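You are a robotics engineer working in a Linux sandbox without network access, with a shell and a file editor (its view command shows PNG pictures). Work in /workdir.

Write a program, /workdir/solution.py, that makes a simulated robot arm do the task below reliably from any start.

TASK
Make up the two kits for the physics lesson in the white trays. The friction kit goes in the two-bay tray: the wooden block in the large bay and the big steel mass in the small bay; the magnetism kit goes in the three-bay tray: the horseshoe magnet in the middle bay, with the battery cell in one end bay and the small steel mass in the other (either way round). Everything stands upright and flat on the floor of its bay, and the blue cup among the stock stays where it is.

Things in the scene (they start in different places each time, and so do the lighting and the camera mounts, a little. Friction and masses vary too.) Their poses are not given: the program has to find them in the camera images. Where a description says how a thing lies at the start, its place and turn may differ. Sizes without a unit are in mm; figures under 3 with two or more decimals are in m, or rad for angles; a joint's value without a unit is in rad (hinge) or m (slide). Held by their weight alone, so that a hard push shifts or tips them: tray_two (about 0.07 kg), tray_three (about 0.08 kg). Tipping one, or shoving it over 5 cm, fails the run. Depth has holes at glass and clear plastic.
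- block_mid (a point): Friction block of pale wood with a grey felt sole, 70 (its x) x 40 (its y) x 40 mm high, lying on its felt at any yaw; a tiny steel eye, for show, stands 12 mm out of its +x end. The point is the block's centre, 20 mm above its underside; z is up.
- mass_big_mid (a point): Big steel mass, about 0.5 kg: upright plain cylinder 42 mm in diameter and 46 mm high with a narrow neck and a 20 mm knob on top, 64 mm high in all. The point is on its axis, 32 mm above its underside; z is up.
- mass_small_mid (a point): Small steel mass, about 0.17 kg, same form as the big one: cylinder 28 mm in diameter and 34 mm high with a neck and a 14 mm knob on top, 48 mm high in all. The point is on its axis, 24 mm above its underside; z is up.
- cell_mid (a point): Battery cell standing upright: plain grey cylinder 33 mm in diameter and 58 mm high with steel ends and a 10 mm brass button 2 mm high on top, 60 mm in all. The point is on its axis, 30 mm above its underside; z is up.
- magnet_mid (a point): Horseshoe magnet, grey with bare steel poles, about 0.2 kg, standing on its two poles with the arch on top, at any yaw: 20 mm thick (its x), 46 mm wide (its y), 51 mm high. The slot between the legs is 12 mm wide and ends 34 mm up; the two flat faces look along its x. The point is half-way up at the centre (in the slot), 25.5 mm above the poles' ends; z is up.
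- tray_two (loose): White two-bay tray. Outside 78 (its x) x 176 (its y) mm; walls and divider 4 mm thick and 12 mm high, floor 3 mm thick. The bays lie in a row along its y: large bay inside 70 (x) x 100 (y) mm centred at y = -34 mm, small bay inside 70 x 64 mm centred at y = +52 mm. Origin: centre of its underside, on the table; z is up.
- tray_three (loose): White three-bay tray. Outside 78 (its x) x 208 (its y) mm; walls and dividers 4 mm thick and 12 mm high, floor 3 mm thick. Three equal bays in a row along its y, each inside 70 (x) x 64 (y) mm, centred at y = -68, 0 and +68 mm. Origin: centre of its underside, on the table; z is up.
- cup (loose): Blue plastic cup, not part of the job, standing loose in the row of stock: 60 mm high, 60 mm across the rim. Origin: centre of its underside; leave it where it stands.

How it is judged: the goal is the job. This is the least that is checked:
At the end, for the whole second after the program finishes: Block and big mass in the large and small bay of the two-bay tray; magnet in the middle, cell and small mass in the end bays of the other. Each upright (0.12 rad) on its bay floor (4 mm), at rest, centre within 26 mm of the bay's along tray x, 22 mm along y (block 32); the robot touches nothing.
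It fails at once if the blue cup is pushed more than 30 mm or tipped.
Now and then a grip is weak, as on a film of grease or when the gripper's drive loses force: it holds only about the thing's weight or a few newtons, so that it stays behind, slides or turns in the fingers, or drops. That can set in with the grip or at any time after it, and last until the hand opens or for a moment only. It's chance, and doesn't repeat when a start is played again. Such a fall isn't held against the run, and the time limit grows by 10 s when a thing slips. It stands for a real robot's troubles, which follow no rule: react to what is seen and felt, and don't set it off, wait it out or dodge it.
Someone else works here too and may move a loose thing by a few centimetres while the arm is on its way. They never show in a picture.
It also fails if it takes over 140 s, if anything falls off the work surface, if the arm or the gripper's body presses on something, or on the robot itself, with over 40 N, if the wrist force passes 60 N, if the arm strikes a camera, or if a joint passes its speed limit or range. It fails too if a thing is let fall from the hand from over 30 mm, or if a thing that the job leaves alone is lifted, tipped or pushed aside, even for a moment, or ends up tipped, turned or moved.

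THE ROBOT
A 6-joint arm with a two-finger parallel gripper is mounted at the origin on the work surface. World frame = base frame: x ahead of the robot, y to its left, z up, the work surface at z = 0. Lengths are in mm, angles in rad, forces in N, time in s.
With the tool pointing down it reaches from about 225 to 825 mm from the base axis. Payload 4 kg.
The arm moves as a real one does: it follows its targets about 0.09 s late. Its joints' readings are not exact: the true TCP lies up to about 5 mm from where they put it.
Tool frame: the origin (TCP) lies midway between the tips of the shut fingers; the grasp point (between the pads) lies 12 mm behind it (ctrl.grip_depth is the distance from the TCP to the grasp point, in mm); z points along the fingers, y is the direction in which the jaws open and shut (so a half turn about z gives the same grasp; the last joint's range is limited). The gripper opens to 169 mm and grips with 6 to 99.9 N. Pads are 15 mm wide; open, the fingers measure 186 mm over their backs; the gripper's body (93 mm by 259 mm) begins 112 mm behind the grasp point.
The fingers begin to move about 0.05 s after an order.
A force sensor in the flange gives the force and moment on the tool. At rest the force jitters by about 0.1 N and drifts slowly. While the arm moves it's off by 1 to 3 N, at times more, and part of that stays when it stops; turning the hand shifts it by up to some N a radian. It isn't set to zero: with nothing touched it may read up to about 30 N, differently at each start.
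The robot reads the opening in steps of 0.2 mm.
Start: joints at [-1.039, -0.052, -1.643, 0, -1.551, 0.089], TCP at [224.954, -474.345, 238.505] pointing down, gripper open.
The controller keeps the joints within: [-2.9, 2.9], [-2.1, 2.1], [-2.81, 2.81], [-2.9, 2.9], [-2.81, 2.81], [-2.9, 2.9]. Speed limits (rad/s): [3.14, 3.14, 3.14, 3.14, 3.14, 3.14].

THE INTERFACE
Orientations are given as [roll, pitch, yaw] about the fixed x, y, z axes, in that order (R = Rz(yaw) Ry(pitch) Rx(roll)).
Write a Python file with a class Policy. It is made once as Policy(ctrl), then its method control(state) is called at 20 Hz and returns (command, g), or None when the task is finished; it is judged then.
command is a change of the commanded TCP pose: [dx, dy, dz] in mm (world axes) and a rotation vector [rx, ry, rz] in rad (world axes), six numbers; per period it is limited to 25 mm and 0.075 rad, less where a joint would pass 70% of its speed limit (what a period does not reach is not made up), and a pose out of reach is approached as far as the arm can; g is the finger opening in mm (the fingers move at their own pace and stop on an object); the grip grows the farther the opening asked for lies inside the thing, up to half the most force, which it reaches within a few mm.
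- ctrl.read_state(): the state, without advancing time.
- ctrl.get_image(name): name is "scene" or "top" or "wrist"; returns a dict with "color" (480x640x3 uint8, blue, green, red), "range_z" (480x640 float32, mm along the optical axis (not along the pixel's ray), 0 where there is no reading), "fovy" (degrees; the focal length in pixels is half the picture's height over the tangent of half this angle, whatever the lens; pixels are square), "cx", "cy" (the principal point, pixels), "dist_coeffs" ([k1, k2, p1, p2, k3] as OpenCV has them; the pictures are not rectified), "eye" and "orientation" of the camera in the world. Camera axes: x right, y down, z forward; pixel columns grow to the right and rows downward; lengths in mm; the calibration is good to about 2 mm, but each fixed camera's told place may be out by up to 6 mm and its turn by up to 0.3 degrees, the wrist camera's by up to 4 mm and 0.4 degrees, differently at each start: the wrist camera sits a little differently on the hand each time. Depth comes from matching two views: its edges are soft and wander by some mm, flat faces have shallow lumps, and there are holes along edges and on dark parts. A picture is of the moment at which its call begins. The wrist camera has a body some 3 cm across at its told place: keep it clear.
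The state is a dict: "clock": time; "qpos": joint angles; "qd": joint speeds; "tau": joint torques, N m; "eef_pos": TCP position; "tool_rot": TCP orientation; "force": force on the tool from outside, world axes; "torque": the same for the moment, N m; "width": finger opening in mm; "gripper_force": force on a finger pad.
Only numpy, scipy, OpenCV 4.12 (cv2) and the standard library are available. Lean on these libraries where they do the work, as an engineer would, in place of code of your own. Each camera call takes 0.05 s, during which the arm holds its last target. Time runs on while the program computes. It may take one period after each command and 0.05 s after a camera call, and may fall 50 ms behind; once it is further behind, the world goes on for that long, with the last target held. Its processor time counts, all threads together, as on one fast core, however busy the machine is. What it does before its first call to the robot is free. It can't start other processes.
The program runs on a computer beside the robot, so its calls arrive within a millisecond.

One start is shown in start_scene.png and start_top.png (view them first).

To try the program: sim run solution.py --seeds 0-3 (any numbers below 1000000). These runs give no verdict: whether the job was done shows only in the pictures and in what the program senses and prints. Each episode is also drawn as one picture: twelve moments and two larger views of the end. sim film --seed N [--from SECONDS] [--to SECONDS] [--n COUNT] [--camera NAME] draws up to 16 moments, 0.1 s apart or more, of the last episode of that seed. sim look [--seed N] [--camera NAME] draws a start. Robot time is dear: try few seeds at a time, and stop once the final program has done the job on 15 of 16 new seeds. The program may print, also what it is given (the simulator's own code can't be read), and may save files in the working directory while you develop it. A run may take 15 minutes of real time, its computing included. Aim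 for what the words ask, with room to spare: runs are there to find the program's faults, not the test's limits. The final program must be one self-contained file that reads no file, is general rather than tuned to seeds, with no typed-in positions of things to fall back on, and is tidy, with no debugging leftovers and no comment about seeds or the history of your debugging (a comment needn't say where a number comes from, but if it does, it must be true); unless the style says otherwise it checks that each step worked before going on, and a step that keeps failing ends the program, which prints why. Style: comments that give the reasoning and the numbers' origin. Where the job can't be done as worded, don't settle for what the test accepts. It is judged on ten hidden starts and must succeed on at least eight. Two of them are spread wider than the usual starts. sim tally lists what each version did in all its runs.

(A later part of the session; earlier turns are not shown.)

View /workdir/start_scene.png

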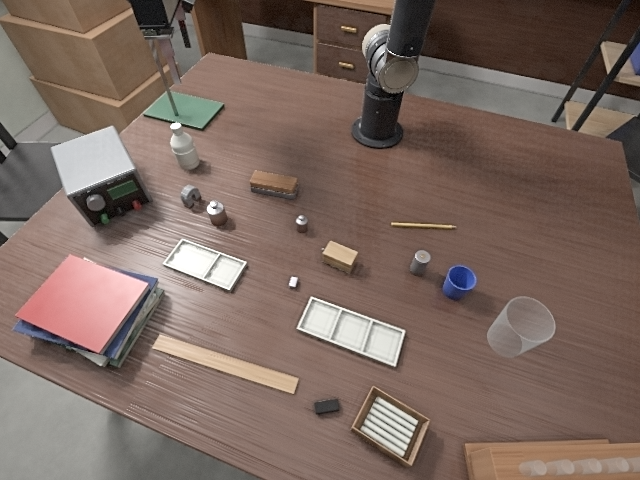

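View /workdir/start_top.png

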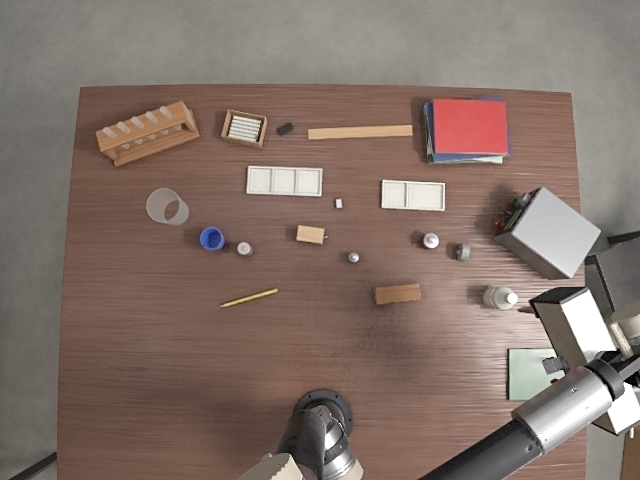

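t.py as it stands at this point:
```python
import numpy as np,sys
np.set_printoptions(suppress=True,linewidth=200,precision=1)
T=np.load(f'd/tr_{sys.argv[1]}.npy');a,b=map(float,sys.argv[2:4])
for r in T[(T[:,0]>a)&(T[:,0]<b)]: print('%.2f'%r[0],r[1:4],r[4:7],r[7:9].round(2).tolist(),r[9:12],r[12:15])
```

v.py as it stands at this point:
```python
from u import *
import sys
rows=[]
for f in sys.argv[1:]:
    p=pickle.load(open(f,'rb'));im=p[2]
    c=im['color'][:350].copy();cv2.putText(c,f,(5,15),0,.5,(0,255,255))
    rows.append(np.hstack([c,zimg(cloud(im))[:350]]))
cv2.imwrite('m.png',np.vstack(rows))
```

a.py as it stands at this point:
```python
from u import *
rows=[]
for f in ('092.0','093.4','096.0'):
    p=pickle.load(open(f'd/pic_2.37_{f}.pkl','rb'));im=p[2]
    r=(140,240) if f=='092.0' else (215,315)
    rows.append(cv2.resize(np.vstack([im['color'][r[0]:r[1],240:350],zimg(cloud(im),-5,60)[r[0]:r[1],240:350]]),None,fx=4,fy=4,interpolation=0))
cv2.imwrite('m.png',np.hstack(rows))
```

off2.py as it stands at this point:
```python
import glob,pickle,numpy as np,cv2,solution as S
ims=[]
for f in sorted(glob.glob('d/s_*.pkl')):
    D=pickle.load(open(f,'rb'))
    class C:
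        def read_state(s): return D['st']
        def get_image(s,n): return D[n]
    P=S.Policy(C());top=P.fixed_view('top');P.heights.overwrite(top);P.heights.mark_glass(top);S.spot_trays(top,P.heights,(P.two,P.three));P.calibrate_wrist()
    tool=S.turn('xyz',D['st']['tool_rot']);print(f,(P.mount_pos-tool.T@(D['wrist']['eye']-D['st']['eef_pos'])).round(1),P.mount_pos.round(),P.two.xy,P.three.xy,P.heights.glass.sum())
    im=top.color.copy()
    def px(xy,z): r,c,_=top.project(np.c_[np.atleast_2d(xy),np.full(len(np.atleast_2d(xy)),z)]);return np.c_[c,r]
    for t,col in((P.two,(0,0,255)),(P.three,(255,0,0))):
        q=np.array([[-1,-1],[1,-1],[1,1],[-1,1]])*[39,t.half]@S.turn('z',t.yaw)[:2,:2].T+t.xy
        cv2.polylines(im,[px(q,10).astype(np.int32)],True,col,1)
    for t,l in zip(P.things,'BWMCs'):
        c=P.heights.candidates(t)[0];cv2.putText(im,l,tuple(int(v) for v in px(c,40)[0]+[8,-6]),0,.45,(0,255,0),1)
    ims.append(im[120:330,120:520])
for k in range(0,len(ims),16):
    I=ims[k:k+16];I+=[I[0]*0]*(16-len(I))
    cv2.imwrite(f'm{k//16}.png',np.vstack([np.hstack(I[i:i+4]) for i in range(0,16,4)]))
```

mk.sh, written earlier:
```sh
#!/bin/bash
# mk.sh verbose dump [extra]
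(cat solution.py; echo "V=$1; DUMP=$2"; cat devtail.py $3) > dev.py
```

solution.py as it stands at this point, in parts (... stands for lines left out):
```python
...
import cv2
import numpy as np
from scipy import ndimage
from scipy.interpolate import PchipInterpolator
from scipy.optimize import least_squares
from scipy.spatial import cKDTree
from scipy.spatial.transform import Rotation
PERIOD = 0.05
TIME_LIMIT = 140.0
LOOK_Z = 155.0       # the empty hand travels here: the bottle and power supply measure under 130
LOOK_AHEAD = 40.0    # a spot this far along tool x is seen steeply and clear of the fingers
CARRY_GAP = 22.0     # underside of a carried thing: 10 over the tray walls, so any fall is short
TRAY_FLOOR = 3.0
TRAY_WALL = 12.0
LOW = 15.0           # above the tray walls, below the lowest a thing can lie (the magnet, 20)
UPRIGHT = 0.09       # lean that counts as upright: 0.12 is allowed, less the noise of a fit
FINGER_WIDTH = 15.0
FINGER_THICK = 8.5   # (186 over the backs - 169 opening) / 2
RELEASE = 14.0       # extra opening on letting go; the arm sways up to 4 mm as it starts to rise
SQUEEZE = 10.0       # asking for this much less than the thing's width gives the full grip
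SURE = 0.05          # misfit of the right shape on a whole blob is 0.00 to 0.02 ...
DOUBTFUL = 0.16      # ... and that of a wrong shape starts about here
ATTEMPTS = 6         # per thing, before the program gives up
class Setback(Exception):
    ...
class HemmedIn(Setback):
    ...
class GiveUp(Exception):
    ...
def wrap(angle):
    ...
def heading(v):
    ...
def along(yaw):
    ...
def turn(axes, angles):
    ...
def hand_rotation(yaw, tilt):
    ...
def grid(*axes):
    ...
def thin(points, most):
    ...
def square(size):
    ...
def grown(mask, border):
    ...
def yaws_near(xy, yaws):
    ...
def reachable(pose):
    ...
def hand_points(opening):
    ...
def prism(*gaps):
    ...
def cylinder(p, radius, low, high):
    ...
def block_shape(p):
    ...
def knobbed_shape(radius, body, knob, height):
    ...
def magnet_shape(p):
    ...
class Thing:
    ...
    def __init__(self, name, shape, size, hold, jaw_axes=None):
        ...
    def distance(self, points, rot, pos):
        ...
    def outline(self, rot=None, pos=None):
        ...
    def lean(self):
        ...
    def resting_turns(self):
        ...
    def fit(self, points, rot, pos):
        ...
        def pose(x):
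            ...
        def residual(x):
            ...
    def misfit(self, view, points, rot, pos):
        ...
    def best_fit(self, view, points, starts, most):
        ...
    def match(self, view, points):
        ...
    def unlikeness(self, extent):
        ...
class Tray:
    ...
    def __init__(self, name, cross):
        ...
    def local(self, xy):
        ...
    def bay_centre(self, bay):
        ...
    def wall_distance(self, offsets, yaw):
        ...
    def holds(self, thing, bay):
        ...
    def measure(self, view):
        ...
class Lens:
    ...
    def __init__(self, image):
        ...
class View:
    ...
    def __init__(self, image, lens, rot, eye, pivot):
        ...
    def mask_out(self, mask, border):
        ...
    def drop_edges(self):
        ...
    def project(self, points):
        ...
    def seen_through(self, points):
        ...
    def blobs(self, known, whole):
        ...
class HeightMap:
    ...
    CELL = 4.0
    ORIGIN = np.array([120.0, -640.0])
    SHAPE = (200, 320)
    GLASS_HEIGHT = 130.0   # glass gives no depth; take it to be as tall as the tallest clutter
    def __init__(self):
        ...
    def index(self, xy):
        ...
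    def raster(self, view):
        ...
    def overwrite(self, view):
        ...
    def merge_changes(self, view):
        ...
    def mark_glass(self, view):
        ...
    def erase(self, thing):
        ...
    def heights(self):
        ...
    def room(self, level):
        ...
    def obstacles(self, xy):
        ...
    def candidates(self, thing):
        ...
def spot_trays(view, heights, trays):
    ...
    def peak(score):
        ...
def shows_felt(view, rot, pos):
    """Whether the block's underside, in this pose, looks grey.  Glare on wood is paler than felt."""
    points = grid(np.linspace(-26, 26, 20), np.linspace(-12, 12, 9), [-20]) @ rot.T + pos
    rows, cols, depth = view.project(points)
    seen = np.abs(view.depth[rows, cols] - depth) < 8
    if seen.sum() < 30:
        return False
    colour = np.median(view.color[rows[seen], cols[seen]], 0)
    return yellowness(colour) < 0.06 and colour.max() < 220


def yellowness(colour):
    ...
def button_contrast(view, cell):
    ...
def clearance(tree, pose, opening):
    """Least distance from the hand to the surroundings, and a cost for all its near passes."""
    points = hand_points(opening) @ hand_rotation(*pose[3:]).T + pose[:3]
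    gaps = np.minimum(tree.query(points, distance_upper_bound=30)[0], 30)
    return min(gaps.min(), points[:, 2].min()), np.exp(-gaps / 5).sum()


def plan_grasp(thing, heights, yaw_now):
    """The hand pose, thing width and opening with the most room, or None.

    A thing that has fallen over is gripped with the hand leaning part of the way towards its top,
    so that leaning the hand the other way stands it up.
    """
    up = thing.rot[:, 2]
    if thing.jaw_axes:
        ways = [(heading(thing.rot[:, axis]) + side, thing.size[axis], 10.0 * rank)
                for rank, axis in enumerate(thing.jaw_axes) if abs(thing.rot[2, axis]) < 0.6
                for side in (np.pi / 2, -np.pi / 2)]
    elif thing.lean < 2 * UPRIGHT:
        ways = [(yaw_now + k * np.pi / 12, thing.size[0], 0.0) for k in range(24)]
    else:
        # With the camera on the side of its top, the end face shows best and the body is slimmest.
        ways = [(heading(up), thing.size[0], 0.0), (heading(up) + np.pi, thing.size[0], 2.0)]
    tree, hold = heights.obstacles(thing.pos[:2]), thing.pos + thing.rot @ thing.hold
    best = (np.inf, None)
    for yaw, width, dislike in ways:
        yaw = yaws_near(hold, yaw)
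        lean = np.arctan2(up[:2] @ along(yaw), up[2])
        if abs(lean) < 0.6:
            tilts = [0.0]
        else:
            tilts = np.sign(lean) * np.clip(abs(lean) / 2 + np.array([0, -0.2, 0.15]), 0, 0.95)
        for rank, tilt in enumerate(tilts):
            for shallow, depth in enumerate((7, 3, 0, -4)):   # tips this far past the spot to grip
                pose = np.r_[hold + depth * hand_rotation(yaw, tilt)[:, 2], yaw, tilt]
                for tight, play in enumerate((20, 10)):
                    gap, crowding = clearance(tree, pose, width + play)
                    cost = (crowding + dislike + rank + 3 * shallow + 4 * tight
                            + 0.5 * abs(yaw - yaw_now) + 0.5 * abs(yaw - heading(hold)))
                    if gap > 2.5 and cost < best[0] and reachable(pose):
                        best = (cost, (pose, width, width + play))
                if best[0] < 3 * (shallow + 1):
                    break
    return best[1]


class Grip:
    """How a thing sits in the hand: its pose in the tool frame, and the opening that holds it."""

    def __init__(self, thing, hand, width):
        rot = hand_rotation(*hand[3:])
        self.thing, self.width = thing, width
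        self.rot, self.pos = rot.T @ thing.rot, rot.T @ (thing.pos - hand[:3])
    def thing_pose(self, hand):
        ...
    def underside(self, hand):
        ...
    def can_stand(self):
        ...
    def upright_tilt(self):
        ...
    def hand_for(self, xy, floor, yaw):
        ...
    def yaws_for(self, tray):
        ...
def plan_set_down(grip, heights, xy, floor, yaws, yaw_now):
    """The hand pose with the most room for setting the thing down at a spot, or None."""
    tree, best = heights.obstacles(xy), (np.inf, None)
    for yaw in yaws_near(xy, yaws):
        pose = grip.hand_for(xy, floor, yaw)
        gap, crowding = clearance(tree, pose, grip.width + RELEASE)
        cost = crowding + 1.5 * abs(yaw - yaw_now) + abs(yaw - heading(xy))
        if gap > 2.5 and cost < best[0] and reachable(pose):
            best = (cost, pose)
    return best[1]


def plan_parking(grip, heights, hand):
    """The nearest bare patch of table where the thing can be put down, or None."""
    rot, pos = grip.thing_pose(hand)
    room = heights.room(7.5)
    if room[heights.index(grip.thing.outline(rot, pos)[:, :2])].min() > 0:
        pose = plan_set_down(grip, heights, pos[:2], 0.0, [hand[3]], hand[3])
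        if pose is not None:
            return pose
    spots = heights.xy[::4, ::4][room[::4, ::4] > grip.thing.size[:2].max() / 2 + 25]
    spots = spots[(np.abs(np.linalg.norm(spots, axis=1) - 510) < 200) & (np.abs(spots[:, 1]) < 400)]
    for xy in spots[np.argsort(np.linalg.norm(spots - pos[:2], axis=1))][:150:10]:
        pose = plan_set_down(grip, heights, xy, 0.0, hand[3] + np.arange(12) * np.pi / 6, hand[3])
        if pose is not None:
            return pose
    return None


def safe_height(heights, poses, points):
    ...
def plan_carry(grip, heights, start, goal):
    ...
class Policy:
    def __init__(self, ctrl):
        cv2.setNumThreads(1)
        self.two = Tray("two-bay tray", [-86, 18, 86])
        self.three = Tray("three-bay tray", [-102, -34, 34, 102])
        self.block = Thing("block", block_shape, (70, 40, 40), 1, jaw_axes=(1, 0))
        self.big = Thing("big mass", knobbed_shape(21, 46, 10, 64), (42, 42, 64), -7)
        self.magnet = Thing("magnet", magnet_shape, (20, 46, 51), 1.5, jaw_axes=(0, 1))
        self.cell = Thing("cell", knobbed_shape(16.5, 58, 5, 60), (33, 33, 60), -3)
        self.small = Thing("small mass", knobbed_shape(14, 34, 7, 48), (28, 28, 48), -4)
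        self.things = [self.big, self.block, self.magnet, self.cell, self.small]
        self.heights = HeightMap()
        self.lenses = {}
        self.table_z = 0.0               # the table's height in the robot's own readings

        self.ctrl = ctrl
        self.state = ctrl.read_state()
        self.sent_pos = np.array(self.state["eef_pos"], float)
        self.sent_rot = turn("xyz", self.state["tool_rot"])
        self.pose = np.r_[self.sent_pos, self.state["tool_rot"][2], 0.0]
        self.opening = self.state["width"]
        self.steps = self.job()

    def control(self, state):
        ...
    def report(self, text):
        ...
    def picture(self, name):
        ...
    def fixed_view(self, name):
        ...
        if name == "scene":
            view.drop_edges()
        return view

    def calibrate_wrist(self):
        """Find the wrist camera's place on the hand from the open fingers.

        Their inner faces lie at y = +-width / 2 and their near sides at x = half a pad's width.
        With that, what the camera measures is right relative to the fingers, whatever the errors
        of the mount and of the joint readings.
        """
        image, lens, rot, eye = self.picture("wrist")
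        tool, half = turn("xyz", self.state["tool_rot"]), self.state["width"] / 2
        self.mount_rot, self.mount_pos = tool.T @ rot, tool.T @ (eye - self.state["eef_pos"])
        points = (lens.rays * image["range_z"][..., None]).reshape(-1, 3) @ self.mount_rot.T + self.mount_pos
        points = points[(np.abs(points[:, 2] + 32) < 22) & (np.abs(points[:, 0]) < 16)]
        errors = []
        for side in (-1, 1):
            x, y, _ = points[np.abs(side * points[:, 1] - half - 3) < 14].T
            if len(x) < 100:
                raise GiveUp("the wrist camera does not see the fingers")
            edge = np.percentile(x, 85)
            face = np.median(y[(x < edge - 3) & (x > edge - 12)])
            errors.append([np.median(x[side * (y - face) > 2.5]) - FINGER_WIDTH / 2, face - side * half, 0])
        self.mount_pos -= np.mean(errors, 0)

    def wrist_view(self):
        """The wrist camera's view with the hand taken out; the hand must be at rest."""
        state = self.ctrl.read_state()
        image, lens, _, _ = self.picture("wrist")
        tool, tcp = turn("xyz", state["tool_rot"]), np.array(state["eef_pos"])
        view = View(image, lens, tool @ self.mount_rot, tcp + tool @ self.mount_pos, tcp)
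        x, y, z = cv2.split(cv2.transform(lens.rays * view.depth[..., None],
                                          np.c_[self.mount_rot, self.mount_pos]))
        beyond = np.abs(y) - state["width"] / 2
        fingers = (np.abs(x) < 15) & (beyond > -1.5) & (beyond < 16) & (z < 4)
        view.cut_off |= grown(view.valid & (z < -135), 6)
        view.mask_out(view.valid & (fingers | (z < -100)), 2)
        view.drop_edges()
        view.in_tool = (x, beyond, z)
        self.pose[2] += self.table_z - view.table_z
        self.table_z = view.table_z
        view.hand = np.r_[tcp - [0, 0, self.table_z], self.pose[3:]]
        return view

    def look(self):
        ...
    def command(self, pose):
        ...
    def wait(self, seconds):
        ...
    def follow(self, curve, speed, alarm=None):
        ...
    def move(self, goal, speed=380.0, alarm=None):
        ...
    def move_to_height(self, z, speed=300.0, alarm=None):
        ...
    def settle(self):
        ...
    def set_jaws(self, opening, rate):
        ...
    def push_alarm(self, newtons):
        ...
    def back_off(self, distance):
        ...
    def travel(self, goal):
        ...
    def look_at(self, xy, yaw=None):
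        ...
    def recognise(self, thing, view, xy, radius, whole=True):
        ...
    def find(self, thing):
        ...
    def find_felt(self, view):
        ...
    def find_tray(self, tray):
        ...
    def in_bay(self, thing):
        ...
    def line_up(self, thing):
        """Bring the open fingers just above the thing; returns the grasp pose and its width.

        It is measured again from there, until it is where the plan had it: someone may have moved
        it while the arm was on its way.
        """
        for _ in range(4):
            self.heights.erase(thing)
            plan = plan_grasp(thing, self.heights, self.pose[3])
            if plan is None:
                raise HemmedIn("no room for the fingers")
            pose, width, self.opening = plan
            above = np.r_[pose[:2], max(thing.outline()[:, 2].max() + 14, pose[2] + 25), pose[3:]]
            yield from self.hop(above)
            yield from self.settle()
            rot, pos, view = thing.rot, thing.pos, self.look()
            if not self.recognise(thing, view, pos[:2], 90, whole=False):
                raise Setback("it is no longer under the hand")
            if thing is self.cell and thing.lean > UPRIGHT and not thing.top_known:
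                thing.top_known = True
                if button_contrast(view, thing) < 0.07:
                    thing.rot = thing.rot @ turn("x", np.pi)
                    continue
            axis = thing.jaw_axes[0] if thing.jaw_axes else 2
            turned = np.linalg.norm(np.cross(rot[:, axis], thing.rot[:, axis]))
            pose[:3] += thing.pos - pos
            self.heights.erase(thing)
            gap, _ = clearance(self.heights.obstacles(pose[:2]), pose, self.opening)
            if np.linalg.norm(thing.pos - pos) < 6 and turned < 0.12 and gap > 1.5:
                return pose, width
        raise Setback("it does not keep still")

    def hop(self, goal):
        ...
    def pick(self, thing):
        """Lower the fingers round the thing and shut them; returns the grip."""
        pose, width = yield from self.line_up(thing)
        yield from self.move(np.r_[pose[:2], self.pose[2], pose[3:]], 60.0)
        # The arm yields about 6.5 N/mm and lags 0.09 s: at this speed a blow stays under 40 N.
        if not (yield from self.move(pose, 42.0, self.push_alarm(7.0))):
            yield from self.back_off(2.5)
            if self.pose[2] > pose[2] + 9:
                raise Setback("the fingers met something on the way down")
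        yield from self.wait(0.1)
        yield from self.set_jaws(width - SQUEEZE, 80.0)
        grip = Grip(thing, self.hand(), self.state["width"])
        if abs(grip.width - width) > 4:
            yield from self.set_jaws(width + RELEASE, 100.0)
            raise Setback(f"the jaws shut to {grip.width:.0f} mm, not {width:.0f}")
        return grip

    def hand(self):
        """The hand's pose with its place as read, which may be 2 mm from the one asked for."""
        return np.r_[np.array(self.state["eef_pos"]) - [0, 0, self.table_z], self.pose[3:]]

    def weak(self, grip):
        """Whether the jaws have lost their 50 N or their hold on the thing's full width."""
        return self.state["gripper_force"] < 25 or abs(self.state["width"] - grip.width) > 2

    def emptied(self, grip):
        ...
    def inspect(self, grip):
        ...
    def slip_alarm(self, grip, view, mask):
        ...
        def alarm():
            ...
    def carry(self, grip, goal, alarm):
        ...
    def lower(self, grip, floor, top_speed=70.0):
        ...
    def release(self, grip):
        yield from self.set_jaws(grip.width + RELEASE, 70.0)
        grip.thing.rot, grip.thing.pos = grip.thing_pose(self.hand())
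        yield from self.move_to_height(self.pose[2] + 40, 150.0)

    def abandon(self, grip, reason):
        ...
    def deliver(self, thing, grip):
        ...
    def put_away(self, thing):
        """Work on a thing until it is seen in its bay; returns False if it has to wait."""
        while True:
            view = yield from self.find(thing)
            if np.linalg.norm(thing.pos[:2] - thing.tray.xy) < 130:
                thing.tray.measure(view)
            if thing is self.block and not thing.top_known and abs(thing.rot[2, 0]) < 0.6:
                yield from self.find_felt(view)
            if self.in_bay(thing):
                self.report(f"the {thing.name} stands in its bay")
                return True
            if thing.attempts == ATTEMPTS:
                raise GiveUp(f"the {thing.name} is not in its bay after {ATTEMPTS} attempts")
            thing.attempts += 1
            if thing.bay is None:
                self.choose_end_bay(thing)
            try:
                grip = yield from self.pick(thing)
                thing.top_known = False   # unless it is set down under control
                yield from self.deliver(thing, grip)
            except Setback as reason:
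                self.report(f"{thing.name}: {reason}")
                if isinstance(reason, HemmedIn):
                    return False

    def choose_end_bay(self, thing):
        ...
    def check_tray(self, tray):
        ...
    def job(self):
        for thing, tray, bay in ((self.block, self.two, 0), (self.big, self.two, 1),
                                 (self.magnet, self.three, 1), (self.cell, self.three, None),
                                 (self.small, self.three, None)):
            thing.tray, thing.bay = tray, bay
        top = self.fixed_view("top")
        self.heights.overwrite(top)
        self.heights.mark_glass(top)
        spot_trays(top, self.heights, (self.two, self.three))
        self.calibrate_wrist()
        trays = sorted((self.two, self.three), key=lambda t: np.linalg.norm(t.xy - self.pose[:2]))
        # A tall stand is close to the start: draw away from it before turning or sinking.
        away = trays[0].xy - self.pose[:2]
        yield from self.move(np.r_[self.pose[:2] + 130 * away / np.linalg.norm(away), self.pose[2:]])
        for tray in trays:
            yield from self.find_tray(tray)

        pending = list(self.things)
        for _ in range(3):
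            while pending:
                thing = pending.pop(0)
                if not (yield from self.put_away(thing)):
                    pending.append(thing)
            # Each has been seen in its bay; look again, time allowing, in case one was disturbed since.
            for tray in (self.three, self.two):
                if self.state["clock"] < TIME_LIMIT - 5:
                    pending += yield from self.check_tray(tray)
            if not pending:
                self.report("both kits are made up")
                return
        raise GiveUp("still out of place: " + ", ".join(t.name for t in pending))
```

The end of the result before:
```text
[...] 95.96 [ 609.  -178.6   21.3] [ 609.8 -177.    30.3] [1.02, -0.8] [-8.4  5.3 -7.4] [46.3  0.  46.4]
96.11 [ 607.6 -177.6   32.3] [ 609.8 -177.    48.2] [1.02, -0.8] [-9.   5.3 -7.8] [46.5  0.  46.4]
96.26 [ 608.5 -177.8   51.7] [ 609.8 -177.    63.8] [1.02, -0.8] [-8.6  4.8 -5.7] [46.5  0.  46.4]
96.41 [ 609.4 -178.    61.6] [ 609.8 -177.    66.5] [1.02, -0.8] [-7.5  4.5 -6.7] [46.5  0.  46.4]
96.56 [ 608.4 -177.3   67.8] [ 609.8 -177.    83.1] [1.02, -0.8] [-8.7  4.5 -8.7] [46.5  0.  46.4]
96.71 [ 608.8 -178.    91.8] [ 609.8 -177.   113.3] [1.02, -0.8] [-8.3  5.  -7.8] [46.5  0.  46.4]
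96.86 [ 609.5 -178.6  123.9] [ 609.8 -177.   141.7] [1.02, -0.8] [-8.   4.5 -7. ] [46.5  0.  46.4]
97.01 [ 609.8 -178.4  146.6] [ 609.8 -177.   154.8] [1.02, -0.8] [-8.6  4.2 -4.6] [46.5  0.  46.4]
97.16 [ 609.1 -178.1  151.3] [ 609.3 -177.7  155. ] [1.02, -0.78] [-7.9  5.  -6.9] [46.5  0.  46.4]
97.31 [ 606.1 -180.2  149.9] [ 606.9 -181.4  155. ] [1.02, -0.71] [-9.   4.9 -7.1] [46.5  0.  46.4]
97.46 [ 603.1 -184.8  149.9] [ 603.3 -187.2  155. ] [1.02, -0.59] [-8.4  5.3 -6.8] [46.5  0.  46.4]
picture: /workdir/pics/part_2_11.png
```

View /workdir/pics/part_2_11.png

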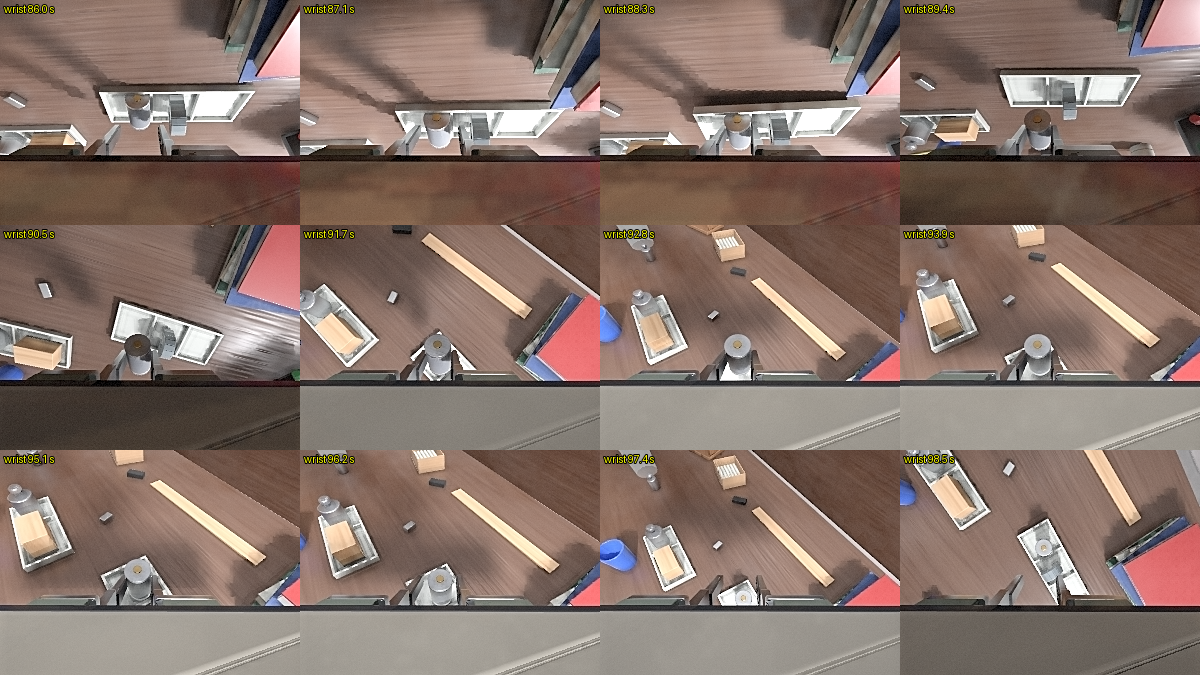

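```bash
cd /workdir; python3 t.py 8.59 86.9 88.3; sim film --seed 11 --from 87.0 --to 89.2 --n 8 --camera wrist; ls d | grep 8.59; python3 v.py $(ls d/pic_8.59_08*|head -3)
```

View /workdir/pics/part_3_11.png

```text
86.91 [ 602.7 -198.    23.3] [ 603.3 -196.5   21.8] [-0.05, 0.79] [-2.1  6.1 -9.6] [53.1  0.  53. ]
86.96 [ 602.7 -198.    21.2] [ 603.3 -196.5   19.8] [-0.05, 0.79] [-2.1  6.3 -9.9] [53.1  0.  53. ]
87.01 [ 602.6 -197.9   19.2] [ 603.3 -196.5   17.8] [-0.05, 0.79] [-2.   5.5 -9.5] [53.1  0.  53. ]
87.06 [ 602.6 -197.9   17.1] [ 603.3 -196.5   16. ] [-0.05, 0.79] [ -2.5   6.1 -10. ] [53.1  0.  53. ]
87.11 [ 602.6 -197.8   15.2] [ 603.3 -196.5   14.7] [-0.05, 0.79] [-1.9  6.  -9.5] [53.1  0.  53. ]
87.16 [ 602.6 -197.8   13.6] [ 603.3 -196.5   14.4] [-0.05, 0.79] [ -2.    5.5 -10.1] [53.1  0.  53. ]
87.21 [ 602.5 -197.7   12.6] [ 603.3 -196.5   14.4] [-0.05, 0.79] [ -2.4   6.1 -10.3] [53.1  0.  53. ]
87.26 [ 602.5 -197.7   12.3] [ 603.3 -196.5   14.4] [-0.05, 0.79] [ -2.1   6.5 -10. ] [53.1  0.  53. ]
87.31 [ 602.6 -197.7   12.3] [ 603.3 -196.5   14.4] [-0.05, 0.79] [-2.1  6.2 -9.3] [53.1  0.  49. ]
87.36 [ 602.5 -197.7   12.3] [ 603.3 -196.5   14.4] [-0.05, 0.79] [-2.3  6.3 -9.9] [50.5  0.  45. ]
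87.41 [ 602.6 -197.7   12.3] [ 603.3 -196.5   14.4] [-0.05, 0.79] [-2.   6.6 -9.5] [47.  0. 41.]
87.46 [ 602.5 -197.7   12.3] [ 603.3 -196.5   14.4] [-0.05, 0.79] [-2.3  6.4 -9.8] [43.2  0.  37. ]
87.51 [ 602.5 -197.7   12.3] [ 603.3 -196.5   14.4] [-0.05, 0.79] [-2.   6.3 -9.7] [39.3  0.  33. ]
87.56 [ 602.5 -197.9   12.3] [ 603.3 -196.5   14.4] [-0.05, 0.79] [-2.5  6.5 -9.3] [35.3  0.8 29. ]
87.61 [ 602.5 -198.    12.5] [ 603.3 -196.5   14.4] [-0.05, 0.79] [-1.4  6.  -4.5] [32.4 49.6 25. ]
87.66 [ 602.5 -198.    12.6] [ 603.3 -196.5   14.4] [-0.05, 0.79] [ 0.   5.1 -1.2] [32.4 49.4 23. ]
87.71 [ 602.5 -198.    12.6] [ 603.3 -196.5   14.4] [-0.05, 0.79] [-0.1  4.5 -1. ] [32.4 49.4 23. ]
87.76 [ 602.5 -198.    12.6] [ 603.3 -196.5   14.4] [-0.05, 0.79] [-0.1  4.7 -1.1] [32.4 49.4 23. ]
87.81 [ 602.5 -198.    12.6] [ 603.3 -196.5   14.4] [-0.05, 0.79] [-0.   4.8 -0.9] [32.4 49.4 23. ]
87.86 [ 602.5 -198.    12.6] [ 603.3 -196.5   14.4] [-0.05, 0.79] [ 0.1  4.6 -1. ] [32.4 49.4 23. ]
87.91 [ 602.5 -198.    12.6] [ 603.3 -196.5   15.3] [-0.05, 0.79] [ 0.3  4.8 -1. ] [32.4 49.4 23. ]
87.96 [ 602.3 -198.    12.7] [ 603.3 -196.5   17.7] [-0.05, 0.79] [-0.4  4.8 -3.1] [32.4 49.4 23. ]
88.01 [ 602.2 -197.9   12.8] [ 603.3 -196.5   21. ] [-0.05, 0.79] [-1.2  4.7 -7.6] [32.4 49.4 23. ]
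88.06 [ 602.2 -197.9   12.9] [ 603.3 -196.5   24.5] [-0.05, 0.79] [ -2.1   5.3 -14.5] [32.4 49.3 23. ]
88.11 [ 601.8 -197.7   14.5] [ 603.3 -196.5   27.9] [-0.05, 0.79] [ -2.3   5.8 -15.7] [32.4 49.3 23. ]
88.16 [ 601.2 -197.5   17.8] [ 603.3 -196.5   31.1] [-0.05, 0.79] [ -2.6   6.4 -14.2] [32.4 49.3 23. ]
88.21 [ 601.3 -197.4   21.8] [ 603.3 -196.5   33.5] [-0.05, 0.79] [ -1.8   6.1 -15. ] [32.4 49.4 23. ]
88.26 [ 601.5 -197.4   25.6] [ 603.3 -196.5   34.3] [-0.05, 0.79] [ -2.1   5.7 -13.6] [32.4 49.4 23. ]
picture: /workdir/pics/part_3_11.png
pic_8.59_013.7.pkl
pic_8.59_016.7.pkl
pic_8.59_019.5.pkl
pic_8.59_022.8.pkl
pic_8.59_023.9.pkl
pic_8.59_039.0.pkl
pic_8.59_040.0.pkl
pic_8.59_041.3.pkl
pic_8.59_042.5.pkl
pic_8.59_047.9.pkl
pic_8.59_048.9.pkl
pic_8.59_053.1.pkl
pic_8.59_055.8.pkl
pic_8.59_062.6.pkl
tr_8.59.npy
ls: cannot access 'd/pic_8.59_08*': No such file or directory
Traceback (most recent call last):
  File "/workdir/v.py", line 8, in <module>
    cv2.imwrite('m.png',np.vstack(rows))
                        ~~~~~~~~~^^^^^^
ValueError: need at least one array to concatenate
```

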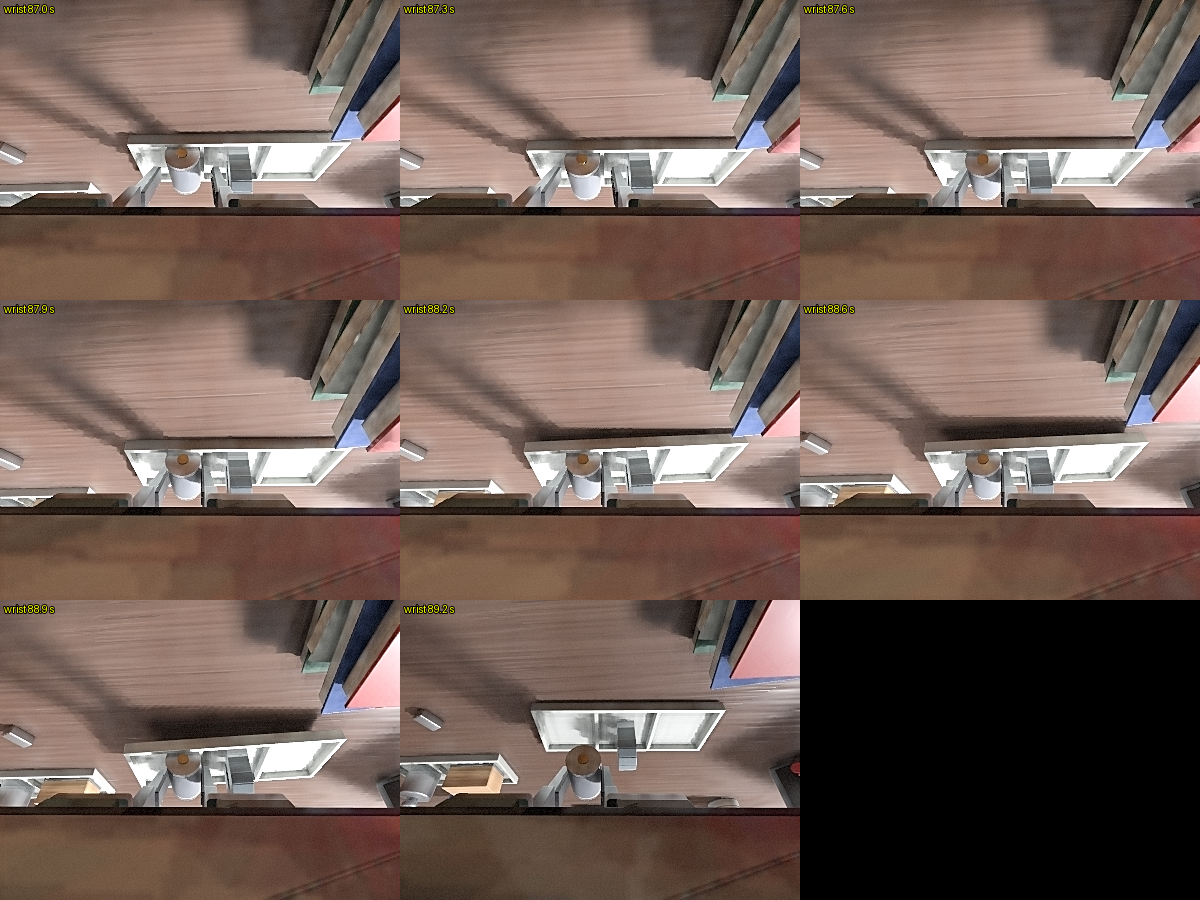

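```bash
cd /workdir; cat > a.py <<'E'
import glob,pickle,numpy as np,cv2,solution as S
out=[]
for f in ['d/start.pkl']+sorted(glob.glob('d/s_*.pkl')):
    D=pickle.load(open(f,'rb'))
    class C:
        def read_state(s): return D['st']
        def get_image(s,n): return D[n]
    P=S.Policy(C());P.calibrate_wrist();im=D['wrist'];half=D['st']['width']/2
    p=(P.lenses['wrist'].rays*im['range_z'][...,None]).reshape(-1,3)@P.mount_rot.T+P.mount_pos
    r=np.abs(p[:,1])-half
    m=(abs(p[:,0])<6)&(abs(p[:,2]+70)<10)&(r>.9)&(r<2.4)
    m2=(abs(p[:,0]-7.5)<.6)&(r>1)&(r<7)&(p[:,2]>-30)&(p[:,2]<12)
    m3=(abs(p[:,0])<5)&(abs(r)<.7)&(p[:,2]>-30)&(p[:,2]<12)
    out.append([m.sum(),np.median(p[m,2]) if m.any() else np.nan,np.percentile(p[m2,2],97),np.percentile(p[m3,2],98)])
o=np.array(out);print(o.round(1).T);print(np.nanmean(o,0),np.nanstd(o,0),np.nanstd(o[:,1]-o[:,3]),np.std(o[:,2]-o[:,3]))
E
python3 a.py
```

```text
[[ 2.52e+02  1.86e+02  3.16e+02  2.25e+02  2.37e+02  2.18e+02  1.79e+02
   3.48e+02  1.15e+02  2.96e+02  3.15e+02  2.06e+02  2.76e+02  1.64e+02
   3.04e+02  2.70e+02  1.51e+02  1.58e+02  1.67e+02  1.80e+02  2.91e+02
   2.45e+02  2.55e+02  1.95e+02  1.59e+02  2.69e+02  1.64e+02  3.65e+02
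   2.44e+02  3.32e+02  1.71e+02]
 [-6.99e+01 -6.82e+01 -7.05e+01 -6.86e+01 -6.73e+01 -6.82e+01 -7.03e+01
  -6.96e+01 -6.65e+01 -7.20e+01 -7.17e+01 -7.09e+01 -7.19e+01 -6.72e+01
  -7.05e+01 -7.00e+01 -6.83e+01 -6.89e+01 -6.81e+01 -6.99e+01 -7.11e+01
  -6.99e+01 -7.10e+01 -7.17e+01 -7.16e+01 -7.04e+01 -6.78e+01 -7.00e+01
  -6.95e+01 -7.13e+01 -7.03e+01]
 [-3.60e+00 -3.00e+00 -5.40e+00 -2.80e+00 -1.00e+00  9.00e-01 -1.00e+00
  -8.00e-01  1.00e-01 -4.80e+00 -3.00e+00 -4.70e+00 -5.30e+00 -3.00e-01
  -3.70e+00 -1.90e+00 -2.50e+00 -2.00e+00 -1.90e+00 -3.10e+00 -4.90e+00
  -6.00e-01 -3.00e+00 -4.60e+00 -2.20e+00 -2.60e+00 -8.00e-01 -1.00e+00
  -2.70e+00 -5.40e+00 -4.80e+00]
 [-4.20e+00 -2.70e+00 -5.10e+00 -2.50e+00 -2.30e+00 -1.60e+00 -2.20e+00
  -1.40e+00 -7.00e-01 -4.50e+00 -4.50e+00 -3.80e+00 -4.50e+00 -7.00e-01
  -4.10e+00 -4.00e+00 -1.30e+00 -3.90e+00 -2.50e+00 -4.80e+00 -5.30e+00
  -1.90e+00 -4.50e+00 -5.60e+00 -2.50e+00 -3.90e+00  1.00e-01 -1.90e+00
  -2.70e+00 -5.60e+00 -4.40e+00]]
[233.96774194 -69.78641252  -2.65400679  -3.20814161] [65.23282563  1.49168935  1.7441575   1.54738484] 1.061363849433332 0.9447401135731992
```

```bash
cd /workdir; python3 - <<'E'
s=open('solution.py').read()
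def rep(a,b):
    global s
    assert s.count(a)==1,(s.count(a),a); s=s.replace(a,b)
def between(a,b,new):
    global s
    i=s.index(a); j=s.index(b,i); s=s[:i]+new+s[j:]
between("        Their inner faces lie at","    def wrist_view",'''        Their inner faces lie at y = +-width / 2, their near sides at x = half a pad's width, and
        the pads end in a 3 mm ledge at z = -70 (the mean reading over many camera mountings).
        With that, what the camera measures is right relative to the fingers, whatever the errors
        of the mount and of the joint readings.
        """
        image, lens, rot, eye = self.picture("wrist")
        tool, half = turn("xyz", self.state["tool_rot"]), self.state["width"] / 2
        self.mount_rot, self.mount_pos = tool.T @ rot, tool.T @ (eye - self.state["eef_pos"])
        points = (lens.rays * image["range_z"][..., None]).reshape(-1, 3) @ self.mount_rot.T + self.mount_pos
        points = points[np.abs(points[:, 0]) < 16]
        errors, ledge = [], []
        for side in (-1, 1):
            x, y, z = points[np.abs(side * points[:, 1] - half - 3) < 14].T
            pad = np.abs(z + 32) < 22
            if pad.sum() < 100:
                raise GiveUp("the wrist camera does not see the fingers")
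            across = np.abs(x - np.percentile(x[pad], 85) + FINGER_WIDTH / 2) < 5
            face = np.median(y[pad & across])
            behind = side * (y - face)
            errors.append([np.median(x[pad & (behind > 2.5)]) - FINGER_WIDTH / 2, face - side * half])
            ledge.extend(z[across & (np.abs(z + 70) < 10) & (behind > 0.9) & (behind < 2.4)] + 70)
        self.mount_pos -= np.r_[np.mean(errors, 0), np.median(ledge) if len(ledge) > 30 else 0]

''')
rep('''def plan_grasp(thing, heights, yaw_now):''','''def pinches_wall(trays, pose, width, opening):
    """Whether the shutting fingers would catch a tray wall, and so lift or tip the tray."""
    tips = grid([-FINGER_WIDTH / 2, 0, FINGER_WIDTH / 2],
                np.linspace(width / 2, opening / 2 + FINGER_THICK, 6), [0, -5])
    tips = np.vstack([tips, tips * [1, -1, 1]]) @ hand_rotation(*pose[3:]).T + pose[:3]
    low = tips[tips[:, 2] < TRAY_WALL + 2.5, :2]
    # Half a wall's thickness, and 3 mm for the error in the tray's place.
    return any((tray.wall_distance(low - tray.xy, tray.yaw) < 5).any() for tray in trays)


def plan_grasp(thing, heights, trays, yaw_now):''')
between("        if abs(lean) < 0.6:\n","    return best[1]\n\n\nclass Grip",'''        tilts = [(0.0, 0.0)]
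        if abs(lean) > 0.6:   # straight down is the last resort: it takes one more grip
            tilts = [(np.sign(lean) * min(abs(lean) / 2 + extra, 0.95), rank)
                     for rank, extra in enumerate((0, -0.2, 0.15))] + [(0.0, 25.0)]
        for tilt, bother in tilts:
            for shallow, depth in enumerate((7, 4, 1, -2)):   # tips this far past the spot to grip
                pose = np.r_[hold + depth * hand_rotation(yaw, tilt)[:, 2], yaw, tilt]
                for tight, play in enumerate((20, 10)):
                    cost = (dislike + bother + 3 * shallow + 4 * tight
                            + 0.5 * abs(yaw - yaw_now) + 0.5 * abs(yaw - heading(hold)))
                    if cost > best[0] or pinches_wall(trays, pose, width, width + play):
                        continue
                    gap, crowding = clearance(tree, pose, width + play)
                    if gap > 2.5 and cost + crowding < best[0] and reachable(pose):
                        best = (cost + crowding, (pose, width, width + play))
''')
rep("plan_grasp(thing, self.heights, self.pose[3])","plan_grasp(thing, self.heights, self.trays, self.pose[3])")
rep("        self.block = Thing(","        self.trays = (self.two, self.three)\n        self.block = Thing(")
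rep("spot_trays(top, self.heights, (self.two, self.three))","spot_trays(top, self.heights, self.trays)")
rep("sorted((self.two, self.three), key","sorted(self.trays, key")
rep("            if np.linalg.norm(thing.pos - pos) < 6 and turned < 0.12 and gap > 1.5:\n",
"""            if (np.linalg.norm(thing.pos - pos) < 6 and turned < 0.12 and gap > 1.5
                    and not pinches_wall(self.trays, pose + [0, 0, 1, 0, 0], width, self.opening)):
""")
between("        grip = Grip(thing, self.hand(), self.state","    def hand(self)",'''        # A thing that leans towards a pad may stay askew, and so wider, until it is lifted.
        askew = thing.size[2] * abs(hand_rotation(*pose[3:])[:, 1] @ thing.rot[:, 2])
        found = self.state["width"]
        if not -3 < found - width < 2.5 + askew:
            yield from self.set_jaws(max(found, width) + RELEASE, 100.0)
            raise Setback(f"the jaws shut to {found:.0f} mm, not {width:.0f}")
        return Grip(thing, self.hand(), width)

''')
rep('''abs(self.state["width"] - grip.width) > 2''','''self.state["width"] < grip.width - 3''')
rep("self.set_jaws(grip.width + RELEASE, 70.0)",'''self.set_jaws(max(grip.width, self.state["width"]) + RELEASE, 70.0)''')
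rep("its pose in the tool frame, and the opening that holds it.","its pose in the tool frame, and its width between the pads.")
rep("    if room[heights.index(grip.thing.outline(rot, pos)[:, :2])].min() > 0:","    if grip.can_stand and room[heights.index(grip.thing.outline(rot, pos)[:, :2])].min() > 0:")
rep('''        pose = plan_set_down(grip, heights, xy, 0.0, hand[3] + np.arange(12) * np.pi / 6, hand[3])
''','''        # One that stays lying is laid across the arm's heading, where the hand can lean both ways.
        yaws = (hand[3] + np.arange(12) * np.pi / 6 if grip.can_stand
                else heading(xy) + np.array([-1, 1]) * np.pi / 2)
        pose = plan_set_down(grip, heights, xy, 0.0, yaws, hand[3])
''')
rep('''    seen = np.abs(view.depth[rows, cols] - depth) < 8
''','''    seen = (np.abs(view.depth[rows, cols] - depth) < 8) & (view.points[rows, cols, 2] > LOW)
''')
rep('''            if np.linalg.norm(thing.pos[:2] - thing.tray.xy) < 130:
                thing.tray.measure(view)
''','''            for tray in self.trays:
                if np.linalg.norm(thing.pos[:2] - tray.xy) < 150:
                    tray.measure(view)
''')
open('solution.py','w').write(s)
E
cat > a.py <<'E'
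import numpy as np,solution as S
for r in (330,400,500,600,700,760):
    print(r,''.join(str(sum(S.reachable(np.r_[r,0,15,S.wrap(h+k*np.pi),t*(1-2*k)]) for k in(0,1) for t in(.58,.78,.93))) for h in np.radians(np.arange(-180,180,15))))
E
python3 a.py; python3 off2.py | cut -c1-45 | head -12
./mk.sh 0 1 drop.py; echo "DROP={'cell':45,'magnet':40,'small mass':62,'block':70}" >> dev.py; cp dev.py dev_d.py; rm d/pic_*
sim run dev_d.py --seeds 7,11,12,13
```

```text
330 000655433333333333455600
400 002665543333333334556620
500 126666643333333334666662
600 024666664333233346666642
700 004666666110001166666640
760 014666662000000026666641
d/s_0.068.pkl [ 1.3  0.6 -1.9] [  70.   18. -
d/s_1.109.pkl [-0.5 -1.4  1. ] [  68.   16. -
d/s_1.252.pkl [-0.4 -2.1 -1.6] [  69.   15. -
d/s_1.626.pkl [ 0.6 -1.7 -2.7] [  70.   16. -
d/s_1.871.pkl [ 1.  -1.2 -0.5] [  70.   16. -
d/s_1.891.pkl [-4.1  0.8 -0.2] [  65.   18. -
d/s_10.810.pkl [ 2.1 -0.7 -1.4] [  71.   17. 
d/s_11.354.pkl [-1.9 -0.9 -3.6] [  67.   16. 
d/s_11.890.pkl [ 1.7 -1.6  1.8] [  71.   16. 
d/s_13.289.pkl [ 2.1 -0.9  1.3] [  71.   17. 
d/s_13.748.pkl [-0.8 -3.6  0.7] [  68.   14. 
d/s_19.983.pkl [ 0.4 -0.8  1.8] [  69.   17. 
seed 7: ran (86.74 s, 0.74 s of it while the program computed)
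  peaks (forces smoothed over 0.04 s; joint_speed as a share of its limit): {'wrist_N': 11.61, 'joint_speed': 0.34}
  printed:
    tag 3.09
    cal [ 0.3 -0.3  1.3]
    [ 12.5 s] block: the grip does not hold it up
    felt 180 [191. 228. 255.] 0.114 False
    felt 180 [100.  123.5 149.5] 0.148 False
    felt 167 [ 87. 113. 145.] 0.186 False
    [ 21.9 s] block: the grip does not hold it up
    felt 180 [190. 227. 255.] 0.116 False
    felt 173 [ 86. 110. 140.] 0.176 False
    felt 179 [103. 127. 153.] 0.146 False
    [ 31.7 s] DROP: block
    [ 31.8 s]  carried False z 36
    [ 32.0 s]  held block [ 1.1  1.1 -5.9]->[11.8  0.3  5.7] tilt 0.23 n 8211 under 2.9 w 43.0 F 0
    [ 33.6 s] block: the grip does not hold it up
    [ 35.0 s]  see block True [545.3 185.   30.6] lean 0.23
    felt 180 [191. 225. 254.] 0.11 False
    felt 142 [139. 160. 180.] 0.097 False
    felt 96 [143.  160.5 178. ] 0.081 False
    [ 38.5 s]  see block True [544.5 184.8  30.8] lean 0.24
    [ 46.6 s] the block stands in its bay
    [ 55.8 s] DROP: magnet
    [ 55.9 s]  carried False z 42
    [ 56.1 s]  held magnet None w 23.1 F 0
    [ 57.6 s] magnet: it slipped out of the hand
    [ 59.1 s] the magnet stands in its bay
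    [ 67.2 s] DROP: cell
    [ 67.3 s]  carried False z 42
    [ 67.5 s]  held cell [ 0.3 -0.2 -9.9]->[-6.9  0.  10.1] tilt 0.00 n 2367 under 3.0 w 32.0 F 50
    [ 69.0 s] cell: the grip does not hold it up
    [ 70.5 s] the cell stands in its bay
    [ 78.0 s] DROP: small mass
    [ 78.1 s]  carried False z 36
    [ 78.3 s]  held small mass [  0.   -0.6 -10.9]->[14.2  0.5 17.4] tilt -0.08 n 2027 under 2.8 w 30.9 F 0
    [ 79.8 s] small mass: the grip does not hold it up
    [ 81.2 s]  see small mass True [ 666.3 -139.4   16.3] lean 1.59
    [ 81.2 s] small mass: no room for the fingers
    [ 82.1 s]  see small mass True [ 666.8 -139.3   16.3] lean 1.58
    [ 82.1 s] small mass: no room for the fingers
    [ 82.9 s]  see small mass True [ 666.5 -139.4   16.3] lean 1.57
    [ 82.9 s] small mass: no room for the fingers
    [ 83.7 s]  see small mass True [ 666.1 -139.6   16.3] lean 1.58
    [ 83.7 s] small mass: no room for the fingers
    [ 84.5 s]  see small mass True [ 666.2 -139.4   16.3] lean 1.58
    [ 84.5 s] small mass: no room for the fingers
    [ 85.3 s]  see small mass True [ 666.8 -139.5   16.3] lean 1.57
    [ 85.3 s] giving up: the small mass is not in its bay after 6 attempts
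    {'block': [-0.4, -1.9, 0.0], 'magnet': [-2.8, 3.1, 0.03], 'cell': [-11.7, -1.9, 0.01]}
seed 11: ran (87.88 s, 1.18 s of it while the program computed)
  peaks (forces smoothed over 0.04 s; joint_speed as a share of its limit): {'wrist_N': 6.55, 'joint_speed': 0.38}
  printed:
    tag 8.59
    cal [ 2.7 -2.7 -1.7]
    [ 12.3 s] DROP: block
    [ 12.4 s]  carried False z 36
    [ 12.6 s]  held block [-1.5 -1.6 -5.9]->[ 4.1 -1.   4.2] tilt 0.00 n 7379 under 12.0 w 43.0 F 0
    [ 17.8 s] the block stands in its bay
    [ 25.7 s] magnet: the grip does not hold it up
    [ 34.5 s] DROP: magnet
    [ 34.6 s]  carried False z 42
    [ 34.8 s]  held magnet [ 1.2 -0.4 -5.5]->[ 0.8 -1.  13.3] tilt -0.92 n 1968 under -4.2 w 23.1 F 0
    [ 36.2 s] magnet: the grip does not hold it up
    [ 37.6 s] the magnet stands in its bay
    [ 43.6 s] DROP: cell
    [ 43.7 s]  carried False z 42
    [ 43.9 s]  held cell [ 0.  -0.7 -9.9]->[19.1 -1.2 15.3] tilt 0.34 n 3694 under 2.1 w 36.1 F 0
    [ 45.4 s] cell: the grip does not hold it up
    [ 46.8 s]  see cell True [ 612.  -187.3   23.6] lean 1.41
    [ 48.2 s]  see cell True [ 613.2 -187.4   24. ] lean 1.40
    button 0.206
       high carry [70. 70. 53. 38. 26. 22. 22. 22. 22. 22. 22.]
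    [ 56.8 s] cell: put down on the table to be gripped afresh
    [ 58.4 s]  see cell True [ 519.6 -192.9   16.4] lean 1.57
    [ 59.9 s]  see cell True [ 520.3 -194.3   16.3] lean 1.57
    button 0.289
    [ 70.4 s] the cell stands in its bay
    [ 81.2 s] DROP: small mass
    [ 81.4 s]  carried False z 35
    [ 81.6 s]  held small mass [  0.8  -0.4 -10.9]->[ 2.  -5.7 -7. ] tilt 0.22 n 1136 under 15.5 w 26.7 F 50
    [ 86.4 s] the small mass stands in its bay
    [ 86.4 s] both kits are made up
    {'block': [-0.5, -0.8, 0.0], 'magnet': [1.1, 5.5, 0.01], 'cell': [-2.4, -2.9, 0.01], 'small mass': [6.1, -5.0, 0.01]}
seed 12: ran (83.67 s, 0.77 s of it while the program computed)
  peaks (forces smoothed over 0.04 s; joint_speed as a share of its limit): {'wrist_N': 12.7, 'joint_speed': 0.39}
  printed:
    tag 4.81
    cal [-1.5 -0.7  2.1]
    [ 12.0 s] DROP: block
    [ 12.2 s]  carried False z 36
    [ 12.4 s]  held block [ 0.3 -1.3 -5.9]->[ 1.  -0.2  5.7] tilt 0.00 n 6760 under 11.7 w 39.5 F 50
    [ 17.6 s] the block stands in its bay
    [ 25.5 s] magnet: the grip does not hold it up
    [ 33.1 s] DROP: magnet
    [ 33.3 s]  carried False z 43
    [ 33.5 s]  held magnet None w 19.6 F 49
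    [ 35.0 s] magnet: it slipped out of the hand
    [ 36.5 s] the magnet stands in its bay
    [ 46.5 s] DROP: cell
    [ 46.6 s]  carried False z 42
    [ 46.8 s]  held cell [ 1.  -1.1 -9.8]->[ 0.3 -0.4  9.9] tilt 0.00 n 2439 under 2.8 w 36.1 F 0
    [ 48.4 s] cell: the grip does not hold it up
    [ 49.9 s] the cell stands in its bay
    [ 57.2 s] DROP: small mass
    [ 57.3 s]  carried False z 36
    [ 57.5 s]  held small mass [ -0.3  -0.6 -10.9]->[14.  -2.7 16.8] tilt -0.08 n 1890 under 3.8 w 30.9 F 0
    [ 59.0 s] small mass: the grip does not hold it up
    [ 60.4 s]  see small mass True [ 635.6 -306.1   16.2] lean 1.58
    [ 61.6 s]  see small mass True [ 636.  -305.9   16.4] lean 1.58
    [ 69.1 s] small mass: put down on the table to be gripped afresh
    [ 70.6 s]  see small mass True [ 599.6 -369.7   13.1] lean 1.58
    [ 71.8 s]  see small mass True [ 600.3 -370.3   13.3] lean 1.59
    [ 82.3 s] the small mass stands in its bay
    [ 82.3 s] both kits are made up
    {'block': [-1.5, -4.1, 0.0], 'magnet': [-6.9, -3.0, 0.01], 'cell': [-8.7, 10.4, 0.01], 'small mass': [-1.0, -3.0, 0.04]}
seed 13: ran (76.75 s, 0.9 s of it while the program computed)
  peaks (forces smoothed over 0.04 s; joint_speed as a share of its limit): {'wrist_N': 6.87, 'joint_speed': 0.38}; upsets: ['block was moved 32 mm at 3.7 s']
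  printed:
    tag 3.01
    cal [-0.4 -3.5  1.4]
    [  5.2 s]  see block False [506. -92.]
    [ 12.9 s] DROP: block
    [ 13.1 s]  carried False z 36
    [ 13.2 s]  held block [ 1.6  1.  -5.8]->[14.  -0.2  4.5] tilt 0.00 n 7089 under 11.5 w 39.7 F 50
    [ 18.6 s] the block stands in its bay
       high carry [22. 22. 22. 22. 22. 45. 61. 63. 48. 22. 22.]
    [ 28.1 s] DROP: magnet
    [ 28.2 s]  carried False z 43
    [ 28.4 s]  held magnet [ 1.1 -0.  -5.3]->[ 1.7 -2.4 11.6] tilt 0.00 n 2036 under 6.3 w 23.1 F 0
    [ 29.9 s] magnet: the grip does not hold it up
    [ 40.1 s] the magnet stands in its bay
    [ 46.1 s] DROP: cell
    [ 46.2 s]  carried False z 42
    [ 46.4 s]  held cell [ 0.  -0.1 -9.8]->[-6.5 -0.5 10.4] tilt 0.00 n 2492 under 2.7 w 36.1 F 0
    [ 47.9 s] cell: the grip does not hold it up
    [ 49.3 s] the cell stands in its bay
    [ 60.2 s] DROP: small mass
    [ 60.3 s]  carried False z 36
    [ 60.5 s]  held small mass [  0.9  -1.  -10.8]->[25.8 -6.4 22.8] tilt 0.45 n 1226 under -3.4 w 30.9 F 0
    [ 62.0 s] small mass: the grip does not hold it up
    [ 63.3 s]  see small mass True [685.2 -73.   13.3] lean 1.58
    [ 65.0 s]  see small mass True [685.8 -72.3  13.1] lean 1.58
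    [ 75.3 s] the small mass stands in its bay
    [ 75.3 s] both kits are made up
    {'block': [-2.1, 1.9, 0.0], 'magnet': [-2.2, -0.9, 0.05], 'cell': [-13.0, -3.7, 0.01], 'small mass': [1.4, -0.4, 0.04]}
seed 7 drawn, picture: /workdir/pics/film_49_7.png
seed 11 drawn, picture: /workdir/pics/film_49_11.png
seed 12 drawn, picture: /workdir/pics/film_49_12.png
seed 13 drawn, picture: /workdir/pics/film_49_13.png
4 run
```

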